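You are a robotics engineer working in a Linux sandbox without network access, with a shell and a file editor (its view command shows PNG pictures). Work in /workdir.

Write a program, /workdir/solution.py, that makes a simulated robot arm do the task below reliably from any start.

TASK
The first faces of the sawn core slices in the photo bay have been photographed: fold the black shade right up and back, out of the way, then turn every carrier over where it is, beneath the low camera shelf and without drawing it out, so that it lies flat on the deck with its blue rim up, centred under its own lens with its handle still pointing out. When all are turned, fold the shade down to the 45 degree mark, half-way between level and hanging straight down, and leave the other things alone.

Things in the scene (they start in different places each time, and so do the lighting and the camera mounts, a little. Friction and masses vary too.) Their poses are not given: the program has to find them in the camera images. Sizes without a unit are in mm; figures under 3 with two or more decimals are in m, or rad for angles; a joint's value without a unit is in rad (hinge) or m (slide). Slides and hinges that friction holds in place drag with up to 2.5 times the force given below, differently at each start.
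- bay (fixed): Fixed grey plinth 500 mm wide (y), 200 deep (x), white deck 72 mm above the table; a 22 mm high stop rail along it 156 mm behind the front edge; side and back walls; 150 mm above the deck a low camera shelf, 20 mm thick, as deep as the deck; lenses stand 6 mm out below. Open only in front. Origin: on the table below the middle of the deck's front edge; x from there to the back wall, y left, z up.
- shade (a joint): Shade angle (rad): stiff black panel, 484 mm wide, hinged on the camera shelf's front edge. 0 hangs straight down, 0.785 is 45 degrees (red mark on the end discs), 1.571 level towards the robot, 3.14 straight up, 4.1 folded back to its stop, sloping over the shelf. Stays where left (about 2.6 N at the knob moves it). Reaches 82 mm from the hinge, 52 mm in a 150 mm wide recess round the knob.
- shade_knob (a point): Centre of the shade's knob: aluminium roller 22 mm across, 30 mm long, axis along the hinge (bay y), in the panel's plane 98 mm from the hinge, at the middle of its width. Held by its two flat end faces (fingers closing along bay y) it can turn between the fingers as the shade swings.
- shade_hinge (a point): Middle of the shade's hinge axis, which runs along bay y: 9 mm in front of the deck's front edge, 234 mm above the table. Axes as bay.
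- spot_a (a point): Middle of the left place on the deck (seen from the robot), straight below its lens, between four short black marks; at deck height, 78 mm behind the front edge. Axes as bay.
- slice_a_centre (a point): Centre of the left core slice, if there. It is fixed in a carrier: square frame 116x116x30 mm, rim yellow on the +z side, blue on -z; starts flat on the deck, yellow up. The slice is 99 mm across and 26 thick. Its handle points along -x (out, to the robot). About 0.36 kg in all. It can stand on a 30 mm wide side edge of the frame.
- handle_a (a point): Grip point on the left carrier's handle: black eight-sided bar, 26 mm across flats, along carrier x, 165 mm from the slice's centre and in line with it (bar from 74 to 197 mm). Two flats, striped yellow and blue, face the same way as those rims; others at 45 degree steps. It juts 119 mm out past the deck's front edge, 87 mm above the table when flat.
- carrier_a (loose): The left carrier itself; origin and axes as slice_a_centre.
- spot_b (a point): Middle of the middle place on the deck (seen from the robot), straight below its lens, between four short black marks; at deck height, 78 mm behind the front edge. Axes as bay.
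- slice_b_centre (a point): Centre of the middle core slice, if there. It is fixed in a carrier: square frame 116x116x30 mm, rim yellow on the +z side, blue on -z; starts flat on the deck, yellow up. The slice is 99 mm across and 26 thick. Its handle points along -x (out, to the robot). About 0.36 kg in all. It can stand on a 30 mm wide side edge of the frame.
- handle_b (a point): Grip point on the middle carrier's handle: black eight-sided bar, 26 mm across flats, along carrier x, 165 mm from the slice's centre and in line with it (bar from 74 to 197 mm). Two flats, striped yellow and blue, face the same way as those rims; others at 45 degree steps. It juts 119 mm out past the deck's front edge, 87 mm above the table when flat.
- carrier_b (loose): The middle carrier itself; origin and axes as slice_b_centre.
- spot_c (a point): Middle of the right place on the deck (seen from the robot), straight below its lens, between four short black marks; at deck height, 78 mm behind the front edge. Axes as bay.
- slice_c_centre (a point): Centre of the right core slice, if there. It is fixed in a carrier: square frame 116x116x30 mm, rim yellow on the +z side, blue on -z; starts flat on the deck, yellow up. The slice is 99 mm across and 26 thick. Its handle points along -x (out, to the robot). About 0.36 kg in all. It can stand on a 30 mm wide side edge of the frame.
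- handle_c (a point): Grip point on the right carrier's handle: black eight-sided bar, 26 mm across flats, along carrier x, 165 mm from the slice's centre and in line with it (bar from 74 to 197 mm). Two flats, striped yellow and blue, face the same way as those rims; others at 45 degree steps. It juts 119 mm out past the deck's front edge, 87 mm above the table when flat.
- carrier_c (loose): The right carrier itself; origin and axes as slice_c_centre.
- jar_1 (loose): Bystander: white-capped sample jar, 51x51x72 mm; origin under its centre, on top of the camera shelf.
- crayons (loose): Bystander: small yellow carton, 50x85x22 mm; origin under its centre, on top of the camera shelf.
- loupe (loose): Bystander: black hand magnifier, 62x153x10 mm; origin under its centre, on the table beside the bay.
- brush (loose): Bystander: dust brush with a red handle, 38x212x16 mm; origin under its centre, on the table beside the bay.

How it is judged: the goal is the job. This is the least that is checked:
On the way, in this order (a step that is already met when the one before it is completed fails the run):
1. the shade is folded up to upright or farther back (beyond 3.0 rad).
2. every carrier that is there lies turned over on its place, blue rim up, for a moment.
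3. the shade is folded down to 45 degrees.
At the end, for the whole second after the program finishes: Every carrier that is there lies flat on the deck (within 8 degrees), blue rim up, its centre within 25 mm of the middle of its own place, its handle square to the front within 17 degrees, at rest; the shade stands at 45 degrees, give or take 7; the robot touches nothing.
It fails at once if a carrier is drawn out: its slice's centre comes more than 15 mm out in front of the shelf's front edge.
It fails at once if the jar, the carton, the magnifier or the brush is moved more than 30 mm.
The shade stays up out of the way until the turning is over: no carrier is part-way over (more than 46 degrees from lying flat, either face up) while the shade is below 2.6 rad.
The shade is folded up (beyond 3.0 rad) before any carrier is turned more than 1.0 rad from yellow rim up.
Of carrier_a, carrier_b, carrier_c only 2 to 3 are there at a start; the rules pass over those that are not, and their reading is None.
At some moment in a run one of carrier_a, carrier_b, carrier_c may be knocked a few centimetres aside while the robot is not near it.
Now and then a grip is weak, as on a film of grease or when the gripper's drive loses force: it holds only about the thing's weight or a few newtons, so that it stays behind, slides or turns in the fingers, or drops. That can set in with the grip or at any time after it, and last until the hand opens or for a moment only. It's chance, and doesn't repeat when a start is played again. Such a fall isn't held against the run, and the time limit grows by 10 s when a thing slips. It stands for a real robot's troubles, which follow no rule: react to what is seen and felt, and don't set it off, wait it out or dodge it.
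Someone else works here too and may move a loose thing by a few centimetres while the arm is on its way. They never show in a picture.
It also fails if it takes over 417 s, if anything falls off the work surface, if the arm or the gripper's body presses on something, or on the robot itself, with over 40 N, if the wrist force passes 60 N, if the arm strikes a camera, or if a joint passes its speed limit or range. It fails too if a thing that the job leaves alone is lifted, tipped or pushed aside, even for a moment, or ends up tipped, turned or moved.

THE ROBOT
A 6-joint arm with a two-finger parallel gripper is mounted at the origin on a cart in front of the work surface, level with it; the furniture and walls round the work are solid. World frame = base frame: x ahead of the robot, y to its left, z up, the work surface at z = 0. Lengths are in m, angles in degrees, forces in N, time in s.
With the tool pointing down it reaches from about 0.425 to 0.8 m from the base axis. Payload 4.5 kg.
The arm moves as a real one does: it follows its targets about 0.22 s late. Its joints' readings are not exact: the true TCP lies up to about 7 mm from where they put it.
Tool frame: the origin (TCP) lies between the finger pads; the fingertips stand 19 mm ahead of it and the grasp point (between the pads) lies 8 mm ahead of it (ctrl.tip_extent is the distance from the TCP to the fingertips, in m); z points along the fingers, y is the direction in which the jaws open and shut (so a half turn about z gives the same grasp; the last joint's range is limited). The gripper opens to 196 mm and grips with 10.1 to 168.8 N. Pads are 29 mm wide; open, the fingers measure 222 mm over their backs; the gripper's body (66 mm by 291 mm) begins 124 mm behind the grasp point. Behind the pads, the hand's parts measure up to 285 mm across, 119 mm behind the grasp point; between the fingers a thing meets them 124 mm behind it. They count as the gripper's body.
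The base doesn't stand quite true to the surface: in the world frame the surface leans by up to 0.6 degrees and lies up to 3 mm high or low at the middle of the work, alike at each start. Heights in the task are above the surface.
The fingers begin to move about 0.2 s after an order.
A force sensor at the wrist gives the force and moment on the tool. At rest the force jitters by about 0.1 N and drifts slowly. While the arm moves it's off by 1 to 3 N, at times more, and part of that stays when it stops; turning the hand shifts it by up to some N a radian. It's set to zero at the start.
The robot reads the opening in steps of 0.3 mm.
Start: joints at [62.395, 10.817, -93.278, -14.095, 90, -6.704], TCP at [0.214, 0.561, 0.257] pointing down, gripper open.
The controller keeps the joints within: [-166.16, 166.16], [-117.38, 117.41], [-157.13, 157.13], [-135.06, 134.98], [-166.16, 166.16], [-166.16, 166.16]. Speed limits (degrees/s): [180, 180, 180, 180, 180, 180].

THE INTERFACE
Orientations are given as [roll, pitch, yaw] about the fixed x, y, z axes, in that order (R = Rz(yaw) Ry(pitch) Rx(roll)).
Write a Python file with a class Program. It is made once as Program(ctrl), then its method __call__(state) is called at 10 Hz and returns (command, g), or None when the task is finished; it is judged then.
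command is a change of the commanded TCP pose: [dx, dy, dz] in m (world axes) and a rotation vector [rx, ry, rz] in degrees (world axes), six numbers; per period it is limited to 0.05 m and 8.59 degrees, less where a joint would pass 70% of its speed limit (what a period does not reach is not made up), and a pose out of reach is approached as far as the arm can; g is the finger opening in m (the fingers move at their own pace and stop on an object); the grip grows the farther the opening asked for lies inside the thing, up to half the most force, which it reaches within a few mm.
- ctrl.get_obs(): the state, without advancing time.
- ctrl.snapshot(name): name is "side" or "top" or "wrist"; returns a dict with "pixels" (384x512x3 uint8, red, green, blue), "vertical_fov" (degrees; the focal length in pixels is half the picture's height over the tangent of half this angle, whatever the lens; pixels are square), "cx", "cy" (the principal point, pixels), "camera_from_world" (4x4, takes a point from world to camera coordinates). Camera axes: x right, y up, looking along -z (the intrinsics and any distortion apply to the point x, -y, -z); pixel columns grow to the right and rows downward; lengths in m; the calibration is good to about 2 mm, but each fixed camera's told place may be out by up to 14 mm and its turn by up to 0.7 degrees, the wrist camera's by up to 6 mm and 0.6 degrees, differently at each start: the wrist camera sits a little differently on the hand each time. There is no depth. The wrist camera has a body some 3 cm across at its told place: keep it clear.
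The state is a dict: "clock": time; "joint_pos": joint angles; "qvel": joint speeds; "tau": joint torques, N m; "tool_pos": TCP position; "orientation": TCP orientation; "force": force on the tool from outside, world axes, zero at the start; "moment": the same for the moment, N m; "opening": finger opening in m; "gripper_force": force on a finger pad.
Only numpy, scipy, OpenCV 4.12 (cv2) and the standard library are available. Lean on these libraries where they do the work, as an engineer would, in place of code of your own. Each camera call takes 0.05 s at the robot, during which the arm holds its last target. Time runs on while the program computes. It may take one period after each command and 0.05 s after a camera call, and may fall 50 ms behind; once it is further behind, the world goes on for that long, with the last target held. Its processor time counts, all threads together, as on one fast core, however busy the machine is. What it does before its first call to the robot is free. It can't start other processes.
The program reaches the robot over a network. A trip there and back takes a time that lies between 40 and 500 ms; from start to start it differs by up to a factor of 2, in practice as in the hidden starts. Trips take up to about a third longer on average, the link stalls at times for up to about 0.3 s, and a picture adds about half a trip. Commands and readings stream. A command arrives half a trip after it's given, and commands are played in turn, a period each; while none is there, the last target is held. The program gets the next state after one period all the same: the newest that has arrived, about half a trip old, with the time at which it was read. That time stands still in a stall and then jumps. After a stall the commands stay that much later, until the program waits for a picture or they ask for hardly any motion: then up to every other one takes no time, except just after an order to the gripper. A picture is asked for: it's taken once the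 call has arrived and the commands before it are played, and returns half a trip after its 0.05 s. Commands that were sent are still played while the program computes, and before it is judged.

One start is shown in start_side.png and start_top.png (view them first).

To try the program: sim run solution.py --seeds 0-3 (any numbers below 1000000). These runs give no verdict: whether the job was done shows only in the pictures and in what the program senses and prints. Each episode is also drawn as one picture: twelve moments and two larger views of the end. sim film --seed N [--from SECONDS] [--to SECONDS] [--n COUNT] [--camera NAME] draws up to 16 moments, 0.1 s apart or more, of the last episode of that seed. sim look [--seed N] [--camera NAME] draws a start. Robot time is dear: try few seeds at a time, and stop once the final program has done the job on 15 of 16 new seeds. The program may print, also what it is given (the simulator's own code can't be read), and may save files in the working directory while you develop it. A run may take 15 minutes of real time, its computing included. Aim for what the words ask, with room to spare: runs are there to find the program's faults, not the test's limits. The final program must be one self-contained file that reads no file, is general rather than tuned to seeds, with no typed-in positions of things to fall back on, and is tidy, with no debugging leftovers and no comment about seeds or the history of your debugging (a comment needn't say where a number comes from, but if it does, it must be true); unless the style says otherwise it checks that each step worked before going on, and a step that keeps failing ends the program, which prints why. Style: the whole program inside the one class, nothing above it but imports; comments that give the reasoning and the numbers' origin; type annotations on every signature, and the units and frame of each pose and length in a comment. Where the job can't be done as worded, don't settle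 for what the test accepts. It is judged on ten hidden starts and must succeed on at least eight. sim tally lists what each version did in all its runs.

View /workdir/start_side.png

View /workdir/start_top.png

```bash
cd /workdir; ls -la; sim --help; sim run --help; sim film --help; sim look --help; nproc; python3 -V
```

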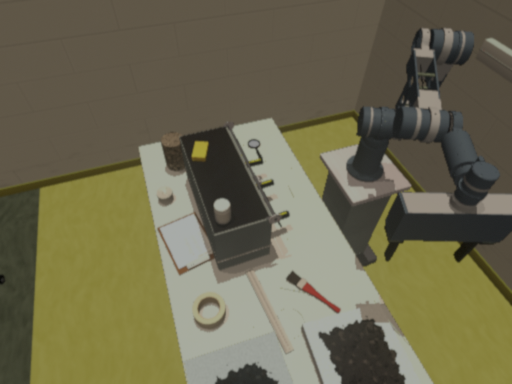

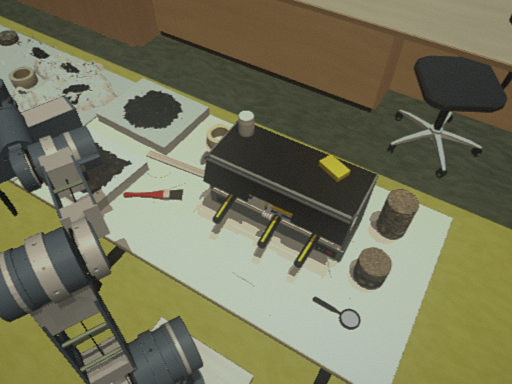

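```text
total 516
drwxr-xr-x  3 agent agent   4096 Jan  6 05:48 .
drwxr-xr-x 23 root  root    4096 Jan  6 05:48 ..
drwxr-xr-x  2 agent agent   4096 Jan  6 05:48 pics
-rw-r--r--  1 agent agent 192512 Jan  1  1970 start_side.png
-rw-r--r--  1 agent agent 322191 Jan  1  1970 start_top.png
usage: sim [-h] {run,look,film,tally} ...

positional arguments:
  {run,look,film,tally}

options:
  -h, --help            show this help message and exit
usage: sim run [-h] [--seeds SEEDS] [--film] program

positional arguments:
  program

options:
  -h, --help     show this help message and exit
  --seeds SEEDS
  --film
usage: sim film [-h] [--seed SEED] [--from START] [--to STOP] [--n N]
                [--camera CAMERA]

options:
  -h, --help       show this help message and exit
  --seed SEED
  --from START
  --to STOP
  --n N
  --camera CAMERA
usage: sim look [-h] [--seed SEED] [--camera CAMERA]

options:
  -h, --help       show this help message and exit
  --seed SEED
  --camera CAMERA
4
Python 3.13.15
```

```bash
cd /workdir; sim tally; for s in 0 1 2; do sim look --seed $s; done; sim look --seed 0 --camera wrist; ls -la pics . ; python3 -c "import cv2,scipy,numpy;print(cv2.__version__,scipy.__version__,numpy.__version__)"; pip list 2>/dev/null
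```

```text
no runs yet
picture: /workdir/pics/look_1.png
picture: /workdir/pics/look_2.png
picture: /workdir/pics/look_3.png
picture: /workdir/pics/look_4.png
.:
total 516
drwxr-xr-x  3 agent agent   4096 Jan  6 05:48 .
drwxr-xr-x 23 root  root    4096 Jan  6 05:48 ..
drwxr-xr-x  2 agent agent   4096 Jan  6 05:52 pics
-rw-r--r--  1 agent agent 192512 Jan  1  1970 start_side.png
-rw-r--r--  1 agent agent 322191 Jan  1  1970 start_top.png

pics:
total 772
drwxr-xr-x 2 agent agent   4096 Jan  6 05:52 .
drwxr-xr-x 3 agent agent   4096 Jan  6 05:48 ..
-rw-r--r-- 1 agent agent 191454 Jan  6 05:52 look_1.png
-rw-r--r-- 1 agent agent 190439 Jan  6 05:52 look_2.png
-rw-r--r-- 1 agent agent 192367 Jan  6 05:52 look_3.png
-rw-r--r-- 1 agent agent 204051 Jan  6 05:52 look_4.png
4.12.0 1.16.1 2.3.5
```

View /workdir/pics/look_1.png

View /workdir/pics/look_2.png

View /workdir/pics/look_4.png

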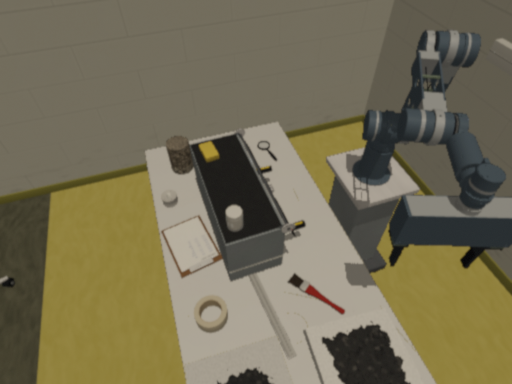

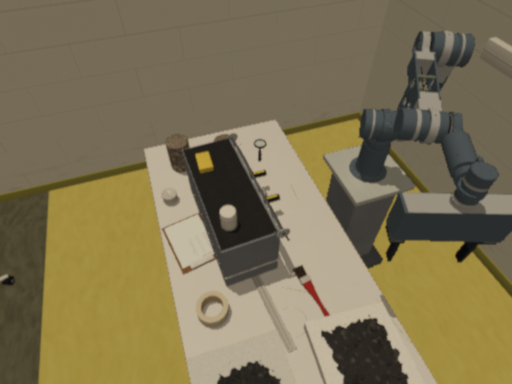

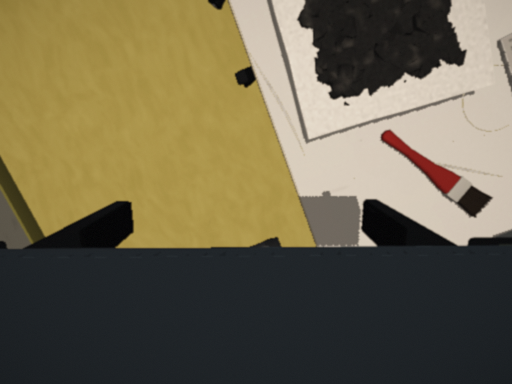

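```bash
cd /workdir; mkdir -p d; cat > probe1.py <<'E'
import numpy as np, pickle
from scipy.spatial.transform import Rotation as R
np.set_printoptions(precision=4,suppress=True)
class Program:
    def __init__(s,ctrl):
        s.c=ctrl; s.g=s.run(); s.log=[]; s.sn=[]
        print([a for a in dir(ctrl) if not a.startswith('_')], ctrl.tip_extent)
    def __call__(s,st):
        s.st=st; s.log.append(st)
        try: return next(s.g)
        except StopIteration:
            pickle.dump((s.log,s.sn),open('d/p1.pkl','wb')); return None
    def snap(s):
        d={n:s.c.snapshot(n) for n in('side','top','wrist')}; d['st']=s.st; s.sn.append(d); return d
    def mv(s,d,n,g=0.196):
        for i in range(n): yield np.array(d)/n,g
        for i in range(10): yield np.zeros(6),g
    def run(s):
        print(s.st)
        d=s.snap()
        for n in('side','top','wrist'):
            print(n,{k:v for k,v in d[n].items() if k!='pixels'}, np.linalg.inv(d[n]['camera_from_world']))
        yield from s.mv([0,0,0.15,0,0,0],10)
        yield from s.mv([0.22,-0.3,0,0,0,-35],20,0.05);s.snap()
        yield from s.mv([0,-0.26,0,0,0,-35],20);s.snap()
        print(s.st)
        yield from s.mv([0,0,0,0,-30,0],15);s.snap()
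        yield from s.mv([0,0,0,20,0,0],15)
        yield from s.mv([0,0,0,-40,0,0],15)
        yield from s.mv([0,0,0,20,0,0],15)
        yield from s.mv([0,0,0,0,-20,0],15);s.snap()
        print(s.st)
E
sim run probe1.py --seeds 0
```

```text
seed 0: ran (28.88 s)
  peaks (forces smoothed over 0.04 s; joint_speed as a share of its limit): {'wrist_N': 2.03, 'joint_speed': 0.2}
  printed:
    ['PlanningError', 'get_obs', 'snapshot', 'tip_extent'] 0.019
    {'clock': 0.0, 'joint_pos': array([ 62.3951,  10.8221, -93.278 , -14.0727,  90.0003,  -6.7041]), 'qvel': array([ 0.0431, -0.0596, -0.0058,  0.0223, -0.0236,  0.0017]), 'tau': array([ -0.2569, -42.9345,  31.3727,  -8.2163,  -0.0086,   0.0026]), 'tool_pos': array([0.214 , 0.5604, 0.2573]), 'orientation': array([-179.9965,    0.0271,   69.0992]), 'force': array([0., 0., 0.]), 'moment': array([-0.0001, -0.0008,  0.0005]), 'gripper_force': 0.0, 'opening': 0.196603}
    side {'vertical_fov': 57.36669677942908, 'cx': 254.55098900722825, 'cy': 189.21062073042705, 'camera_from_world': array([[-0.9499,  0.3125,  0.0061,  0.5233],
           [-0.2321, -0.7184,  0.6558,  0.0832],
           [ 0.2093,  0.6215,  0.7549, -1.607 ],
           [ 0.    ,  0.    ,  0.    ,  1.    ]])} [[-0.9499 -0.2321  0.2093  0.8527]
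     [ 0.3125 -0.7184  0.6215  0.895 ]
     [ 0.0061  0.6558  0.7549  1.1554]
     [ 0.      0.      0.      1.    ]]
    top {'vertical_fov': 49.37558849646374, 'cx': 253.90624560117544, 'cy': 194.382508648871, 'camera_from_world': array([[ 0.4653, -0.8851, -0.0076, -0.1971],
           [ 0.6957,  0.3605,  0.6213, -0.5585],
           [-0.5472, -0.2944,  0.7835, -1.0819],
           [ 0.    ,  0.    ,  0.    ,  1.    ]])} [[ 0.4653  0.6957 -0.5472 -0.1117]
     [-0.8851  0.3605 -0.2944 -0.2917]
     [-0.0076  0.6213  0.7835  1.1932]
     [ 0.      0.      0.      1.    ]]
    wrist {'vertical_fov': 66.24389919797612, 'cx': 258.2375286394182, 'cy': 185.31619922739816, 'camera_from_world': array([[ 0.9342, -0.3569,  0.0004, -0.0118],
           [ 0.3496,  0.915 , -0.2012, -0.5617],
           [ 0.0714,  0.1881,  0.9795, -0.6102],
           [ 0.    ,  0.    ,  0.    ,  1.    ]])} [[ 0.9342  0.3496  0.0714  0.251 ]
     [-0.3569  0.915   0.1881  0.6246]
     [ 0.0004 -0.2012  0.9795  0.4847]
     [ 0.      0.      0.      1.    ]]
    {'clock': 10.65, 'joint_pos': array([ -9.2037, -14.9008, -89.9179,  14.9832,  90.0001,  -8.3196]), 'qvel': array([-0.136 , -0.0244, -0.0394, -0.0079, -0.0167,  0.0402]), 'tau': array([ -2.4504, -22.4414,  27.2648,  -7.4043,  -0.0152,   0.2816]), 'tool_pos': array([0.434 , 0.0006, 0.4075]), 'orientation': array([-179.9998,    0.0003,   -0.884 ]), 'force': array([ 0.9154, -0.7041, -0.0061]), 'moment': array([-0.0198, -0.0061, -0.0129]), 'gripper_force': 0.0, 'opening': 0.19601700000000002}
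    {'clock': 25.9, 'joint_pos': array([ -19.7995,  -40.9434, -152.6326,  -69.9644,  105.0346,  -12.1622]), 'qvel': array([-0.1159,  0.2667, -0.2995, -0.5839,  0.0956,  0.1615]), 'tau': array([-2.3391,  5.6505, 26.2796, -8.7996,  0.9099,  0.2693]), 'tool_pos': array([0.434 , 0.0005, 0.4077]), 'orientation': array([-178.9723,  -49.9935,   -1.3482]), 'force': array([ 0.3889, -0.7942,  1.169 ]), 'moment': array([-0.0154,  2.0343, -0.0152]), 'gripper_force': 0.0, 'opening': 0.19601700000000002}
seed 0 drawn, picture: /workdir/pics/film_1_0.png
1 run
```

```bash
cd /workdir; cat > kin.py <<'E'
import numpy as np,pickle,cv2
from scipy.spatial.transform import Rotation as R
from scipy.optimize import least_squares
np.set_printoptions(precision=4,suppress=True,linewidth=160)
log,sn=pickle.load(open('d/p1.pkl','rb'))
for d in sn:
    T=np.eye(4);T[:3,:3]=R.from_euler('xyz',d['st']['orientation'],degrees=True).as_matrix();T[:3,3]=d['st']['tool_pos']
    print(np.linalg.inv(T)@np.linalg.inv(d['wrist']['camera_from_world']))
cv2.imwrite('d/a.png',np.vstack([np.hstack([d[n]['pixels'] for n in('side','top','wrist')]) for d in sn[1:]])[:,:,::-1])
for s in log[::12]: print(s['clock'],s['joint_pos'],s['tool_pos'],s['orientation'],s['opening'])
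E
python3 kin.py
```

View /workdir/d/a.png

```text
[[-0.0001  0.9796  0.2008  0.073 ]
 [ 1.      0.0002 -0.0004  0.0117]
 [-0.0005  0.2008 -0.9796 -0.2274]
 [ 0.      0.      0.      1.    ]]
[[-0.0004  0.9796  0.201   0.0731]
 [ 1.      0.0005 -0.0003  0.012 ]
 [-0.0004  0.201  -0.9796 -0.2273]
 [ 0.      0.      0.      1.    ]]
[[-0.0004  0.9796  0.2009  0.073 ]
 [ 1.      0.0005 -0.0004  0.0119]
 [-0.0005  0.2009 -0.9796 -0.2273]
 [ 0.      0.      0.      1.    ]]
[[-0.      0.9797  0.2006  0.073 ]
 [ 1.      0.0001 -0.0004  0.0117]
 [-0.0004  0.2006 -0.9797 -0.2273]
 [ 0.      0.      0.      1.    ]]
[[-0.0007  0.9796  0.2009  0.0729]
 [ 1.      0.0008 -0.0002  0.0118]
 [-0.0004  0.2009 -0.9796 -0.2271]
 [ 0.      0.      0.      1.    ]]
0.0 [ 62.3951  10.8221 -93.278  -14.0727  90.0003  -6.7041] [0.214  0.5604 0.2573] [-179.9965    0.0271   69.0992] 0.196603
2.4083 [ 62.3955   9.4601 -76.3596   4.028   90.0005  -6.7038] [0.2143 0.5611 0.3579] [179.9828  -0.1513  69.0992] 0.19601700000000002
3.6417 [ 62.3596  10.7535 -65.4176  13.84    90.0023  -6.7036] [0.2143 0.5603 0.4074] [-179.9964    0.0108   69.0633] 0.19601700000000002
4.8333 [ 42.2234  -1.9864 -79.3233  12.6239  90.0004  -7.7833] [0.3341 0.3978 0.4078] [179.995   -0.0389  50.0067] 0.050103
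6.0417 [ 23.0916  -4.03   -81.2537  12.7518  90.0002 -11.0548] [0.4336 0.261  0.4076] [179.9956  -0.024   34.1464] 0.050103
8.6417 [ 15.8171  -8.5126 -85.1224  13.3859  90.0003  -9.5991] [0.4343 0.1959 0.4076] [179.9996  -0.0042  25.4162] 0.158806
9.85 [ -3.9309 -14.5778 -89.6959  14.8813  90.0004  -8.4009] [0.4343 0.0404 0.4075] [-179.9997   -0.0007    4.4699] 0.19601700000000002
12.4 [ -9.2337 -14.9908 -90.061   14.9045  90.0006  -8.3198] [0.4337 0.0005 0.4072] [179.9969  -0.0251  -0.9139] 0.19601700000000002
13.625 [ -12.4864  -33.0664 -118.6426  -17.1151   94.6358  -10.629 ] [0.434  0.0004 0.4073] [-179.6186  -22.0058   -1.0493] 0.19601700000000002
16.2 [ -14.1393  -38.0448 -128.5046  -29.7019   97.0156  -11.406 ] [0.434  0.0005 0.4075] [-179.4797  -29.9953   -1.0404] 0.19601700000000002
17.4083 [ -25.5046  -38.7431 -126.1964  -20.9012  113.1312  -16.2168] [0.434  0.0005 0.4073] [-164.4393  -28.864    -8.4518] 0.19601700000000002
18.6083 [ -30.7536  -38.474  -124.6534  -15.0543  120.6788  -19.2244] [0.434  0.0005 0.4075] [-156.767   -27.6733  -12.105 ] 0.19601700000000002
19.7917 [ -11.3095  -37.6411 -128.8797  -31.1741   92.9707  -10.5058] [0.434  0.0004 0.4074] [176.9026 -29.9238   0.8186] 0.19601700000000002
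21.0083 [   3.7548  -34.5268 -131.1694  -37.1527   70.8413   -6.02  ] [0.434  0.0005 0.4075] [157.6604 -28.3748  10.2197] 0.19601700000000002
22.15 [  -4.7365  -36.5211 -129.9467  -34.3462   83.4953   -8.3879] [0.434  0.0004 0.4072] [168.6493 -29.6155   4.8604] 0.19601700000000002
23.4083 [ -14.1241  -38.0434 -128.5071  -29.7086   96.9999  -11.4022] [0.434  0.0006 0.4075] [-179.4937  -29.9949   -1.0291] 0.19601700000000002
24.5917 [ -16.1506  -41.4872 -138.2293  -43.6495   99.8655  -11.9446] [0.4341 0.0005 0.4077] [-179.2911  -38.0155   -1.1509] 0.19601700000000002
25.7917 [ -19.787   -40.9798 -152.5829  -69.8589  105.0155  -12.1746] [0.434  0.0005 0.4078] [-178.9963  -49.9713   -1.3237] 0.19601700000000002
```

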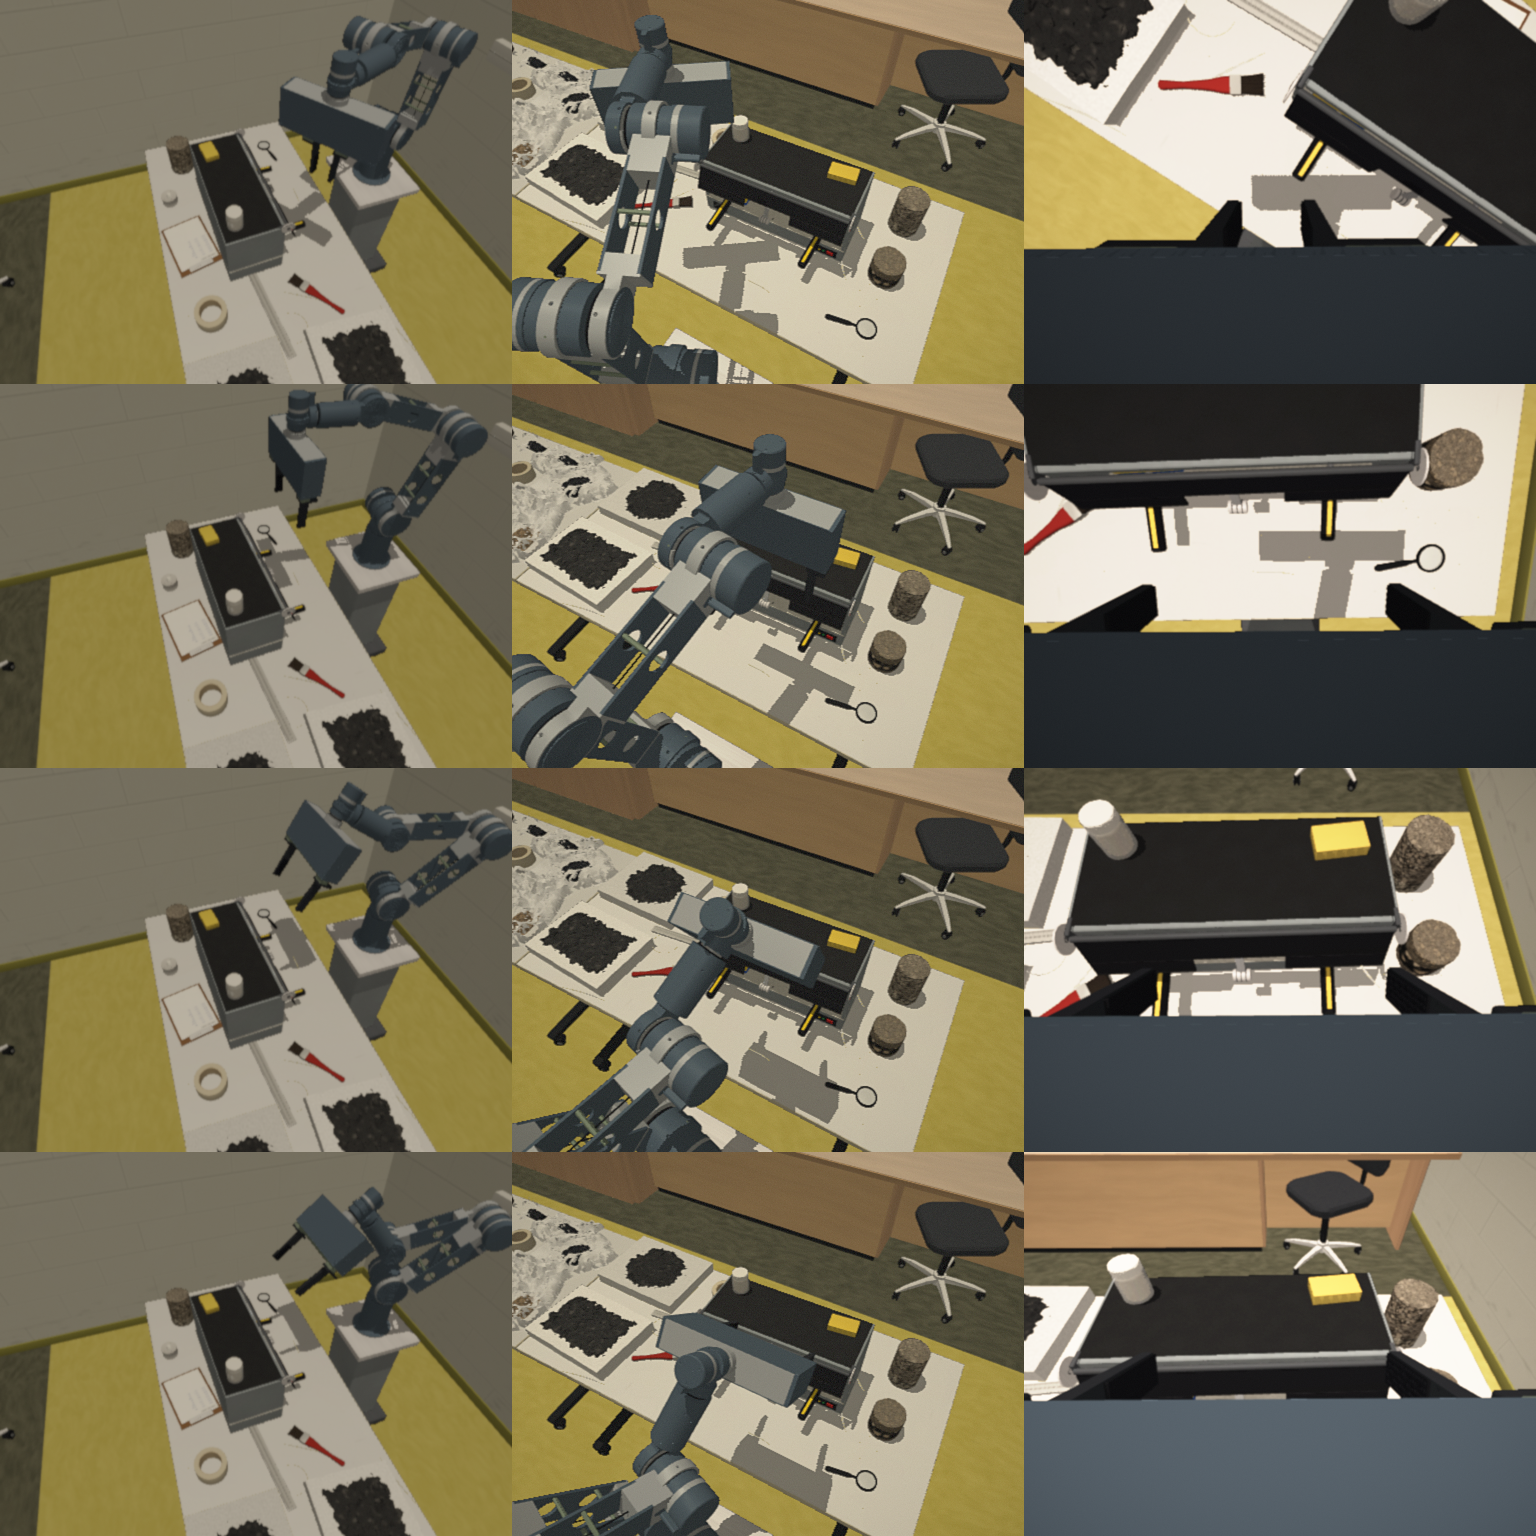

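```bash
cd /workdir; cat > kin.py <<'E'
import numpy as np,pickle,cv2
from scipy.spatial.transform import Rotation as R
from scipy.optimize import least_squares
np.set_printoptions(precision=4,suppress=True,linewidth=160)
log,sn=pickle.load(open('d/p1.pkl','rb'))
def rot(a,t): return R.from_euler(a,t,degrees=True).as_matrix()
import itertools
# orientation signs
def frames(q,s):
    R1=rot('z',q[0]);R2=R1@rot('y',q[1]);R3=R2@rot('y',-q[2]);R4=R3@rot('y',q[3])
    R5=R4@rot('z',s[0]*(q[4]-90));R6=R5@rot('x',s[1]*q[5])
    return R1,R2,R3,R4,R5,R6
for s in itertools.product((1,-1),repeat=2):
    M=[frames(l['joint_pos'],s)[5].T@R.from_euler('xyz',l['orientation'],degrees=True).as_matrix() for l in log]
    print(s,np.std(M,0).max()); 
    if np.std(M,0).max()<.01: S=s;print(np.mean(M,0))
A=[];b=[]
for l in log:
    F=frames(l['joint_pos'],S)
    A.append(np.c_[[0,0,1],F[0][:,0],F[0][:,1],F[1][:,2],F[1][:,0],F[2][:,2],F[2][:,0],F[3][:,2],F[3][:,0],F[4][:,0],F[4][:,1]]);b.append(l['tool_pos'])
A=np.vstack(A);b=np.hstack(b);x=np.linalg.lstsq(A,b)[0];print(x,np.abs(A@x-b).max())
def bp(d,u,v,z):
    T=np.linalg.inv(d['camera_from_world']);f=192/np.tan(np.radians(d['vertical_fov']/2))
    r=T[:3,:3]@[(u-d['cx'])/f,-(v-d['cy'])/f,-1];return T[:3,3]+r*(z-T[2,3])/r[2]
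w=sn[3]['wrist']
print(bp(w,48,165,.234),bp(w,372,155,.234),bp(w,305,245,.1))
cv2.imwrite('d/a.png',cv2.resize(np.vstack([sn[2]['wrist']['pixels'][:250],w['pixels'][:250]]),None,fx=3,fy=3,interpolation=cv2.INTER_CUBIC)[:,:,::-1])
cv2.imwrite('d/b.png',cv2.resize(np.vstack([sn[0]['top']['pixels'][100:280,170:400],sn[0]['side']['pixels'][110:290,130:360]]),None,fx=4,fy=4,interpolation=cv2.INTER_CUBIC)[:,:,::-1])
E
python3 kin.py
```

View /workdir/d/a.png

View /workdir/d/b.png

```text
(1, 1) 2.7940235089216686e-16
[[ 0. -0.  1.]
 [ 0. -1. -0.]
 [ 1.  0. -0.]]
(1, -1) 0.107680609154858
(-1, 1) 0.3321948048497396
(-1, -1) 0.3321948048497396
[ 0.2644  0.      0.0701  0.3739  0.      0.3106  0.      0.2245  0.      0.2986 -0.    ] 7.771561172376096e-16
[0.5562 0.3036 0.234 ] [ 0.5641 -0.1829  0.234 ] [ 0.4481 -0.0939  0.1   ]
```

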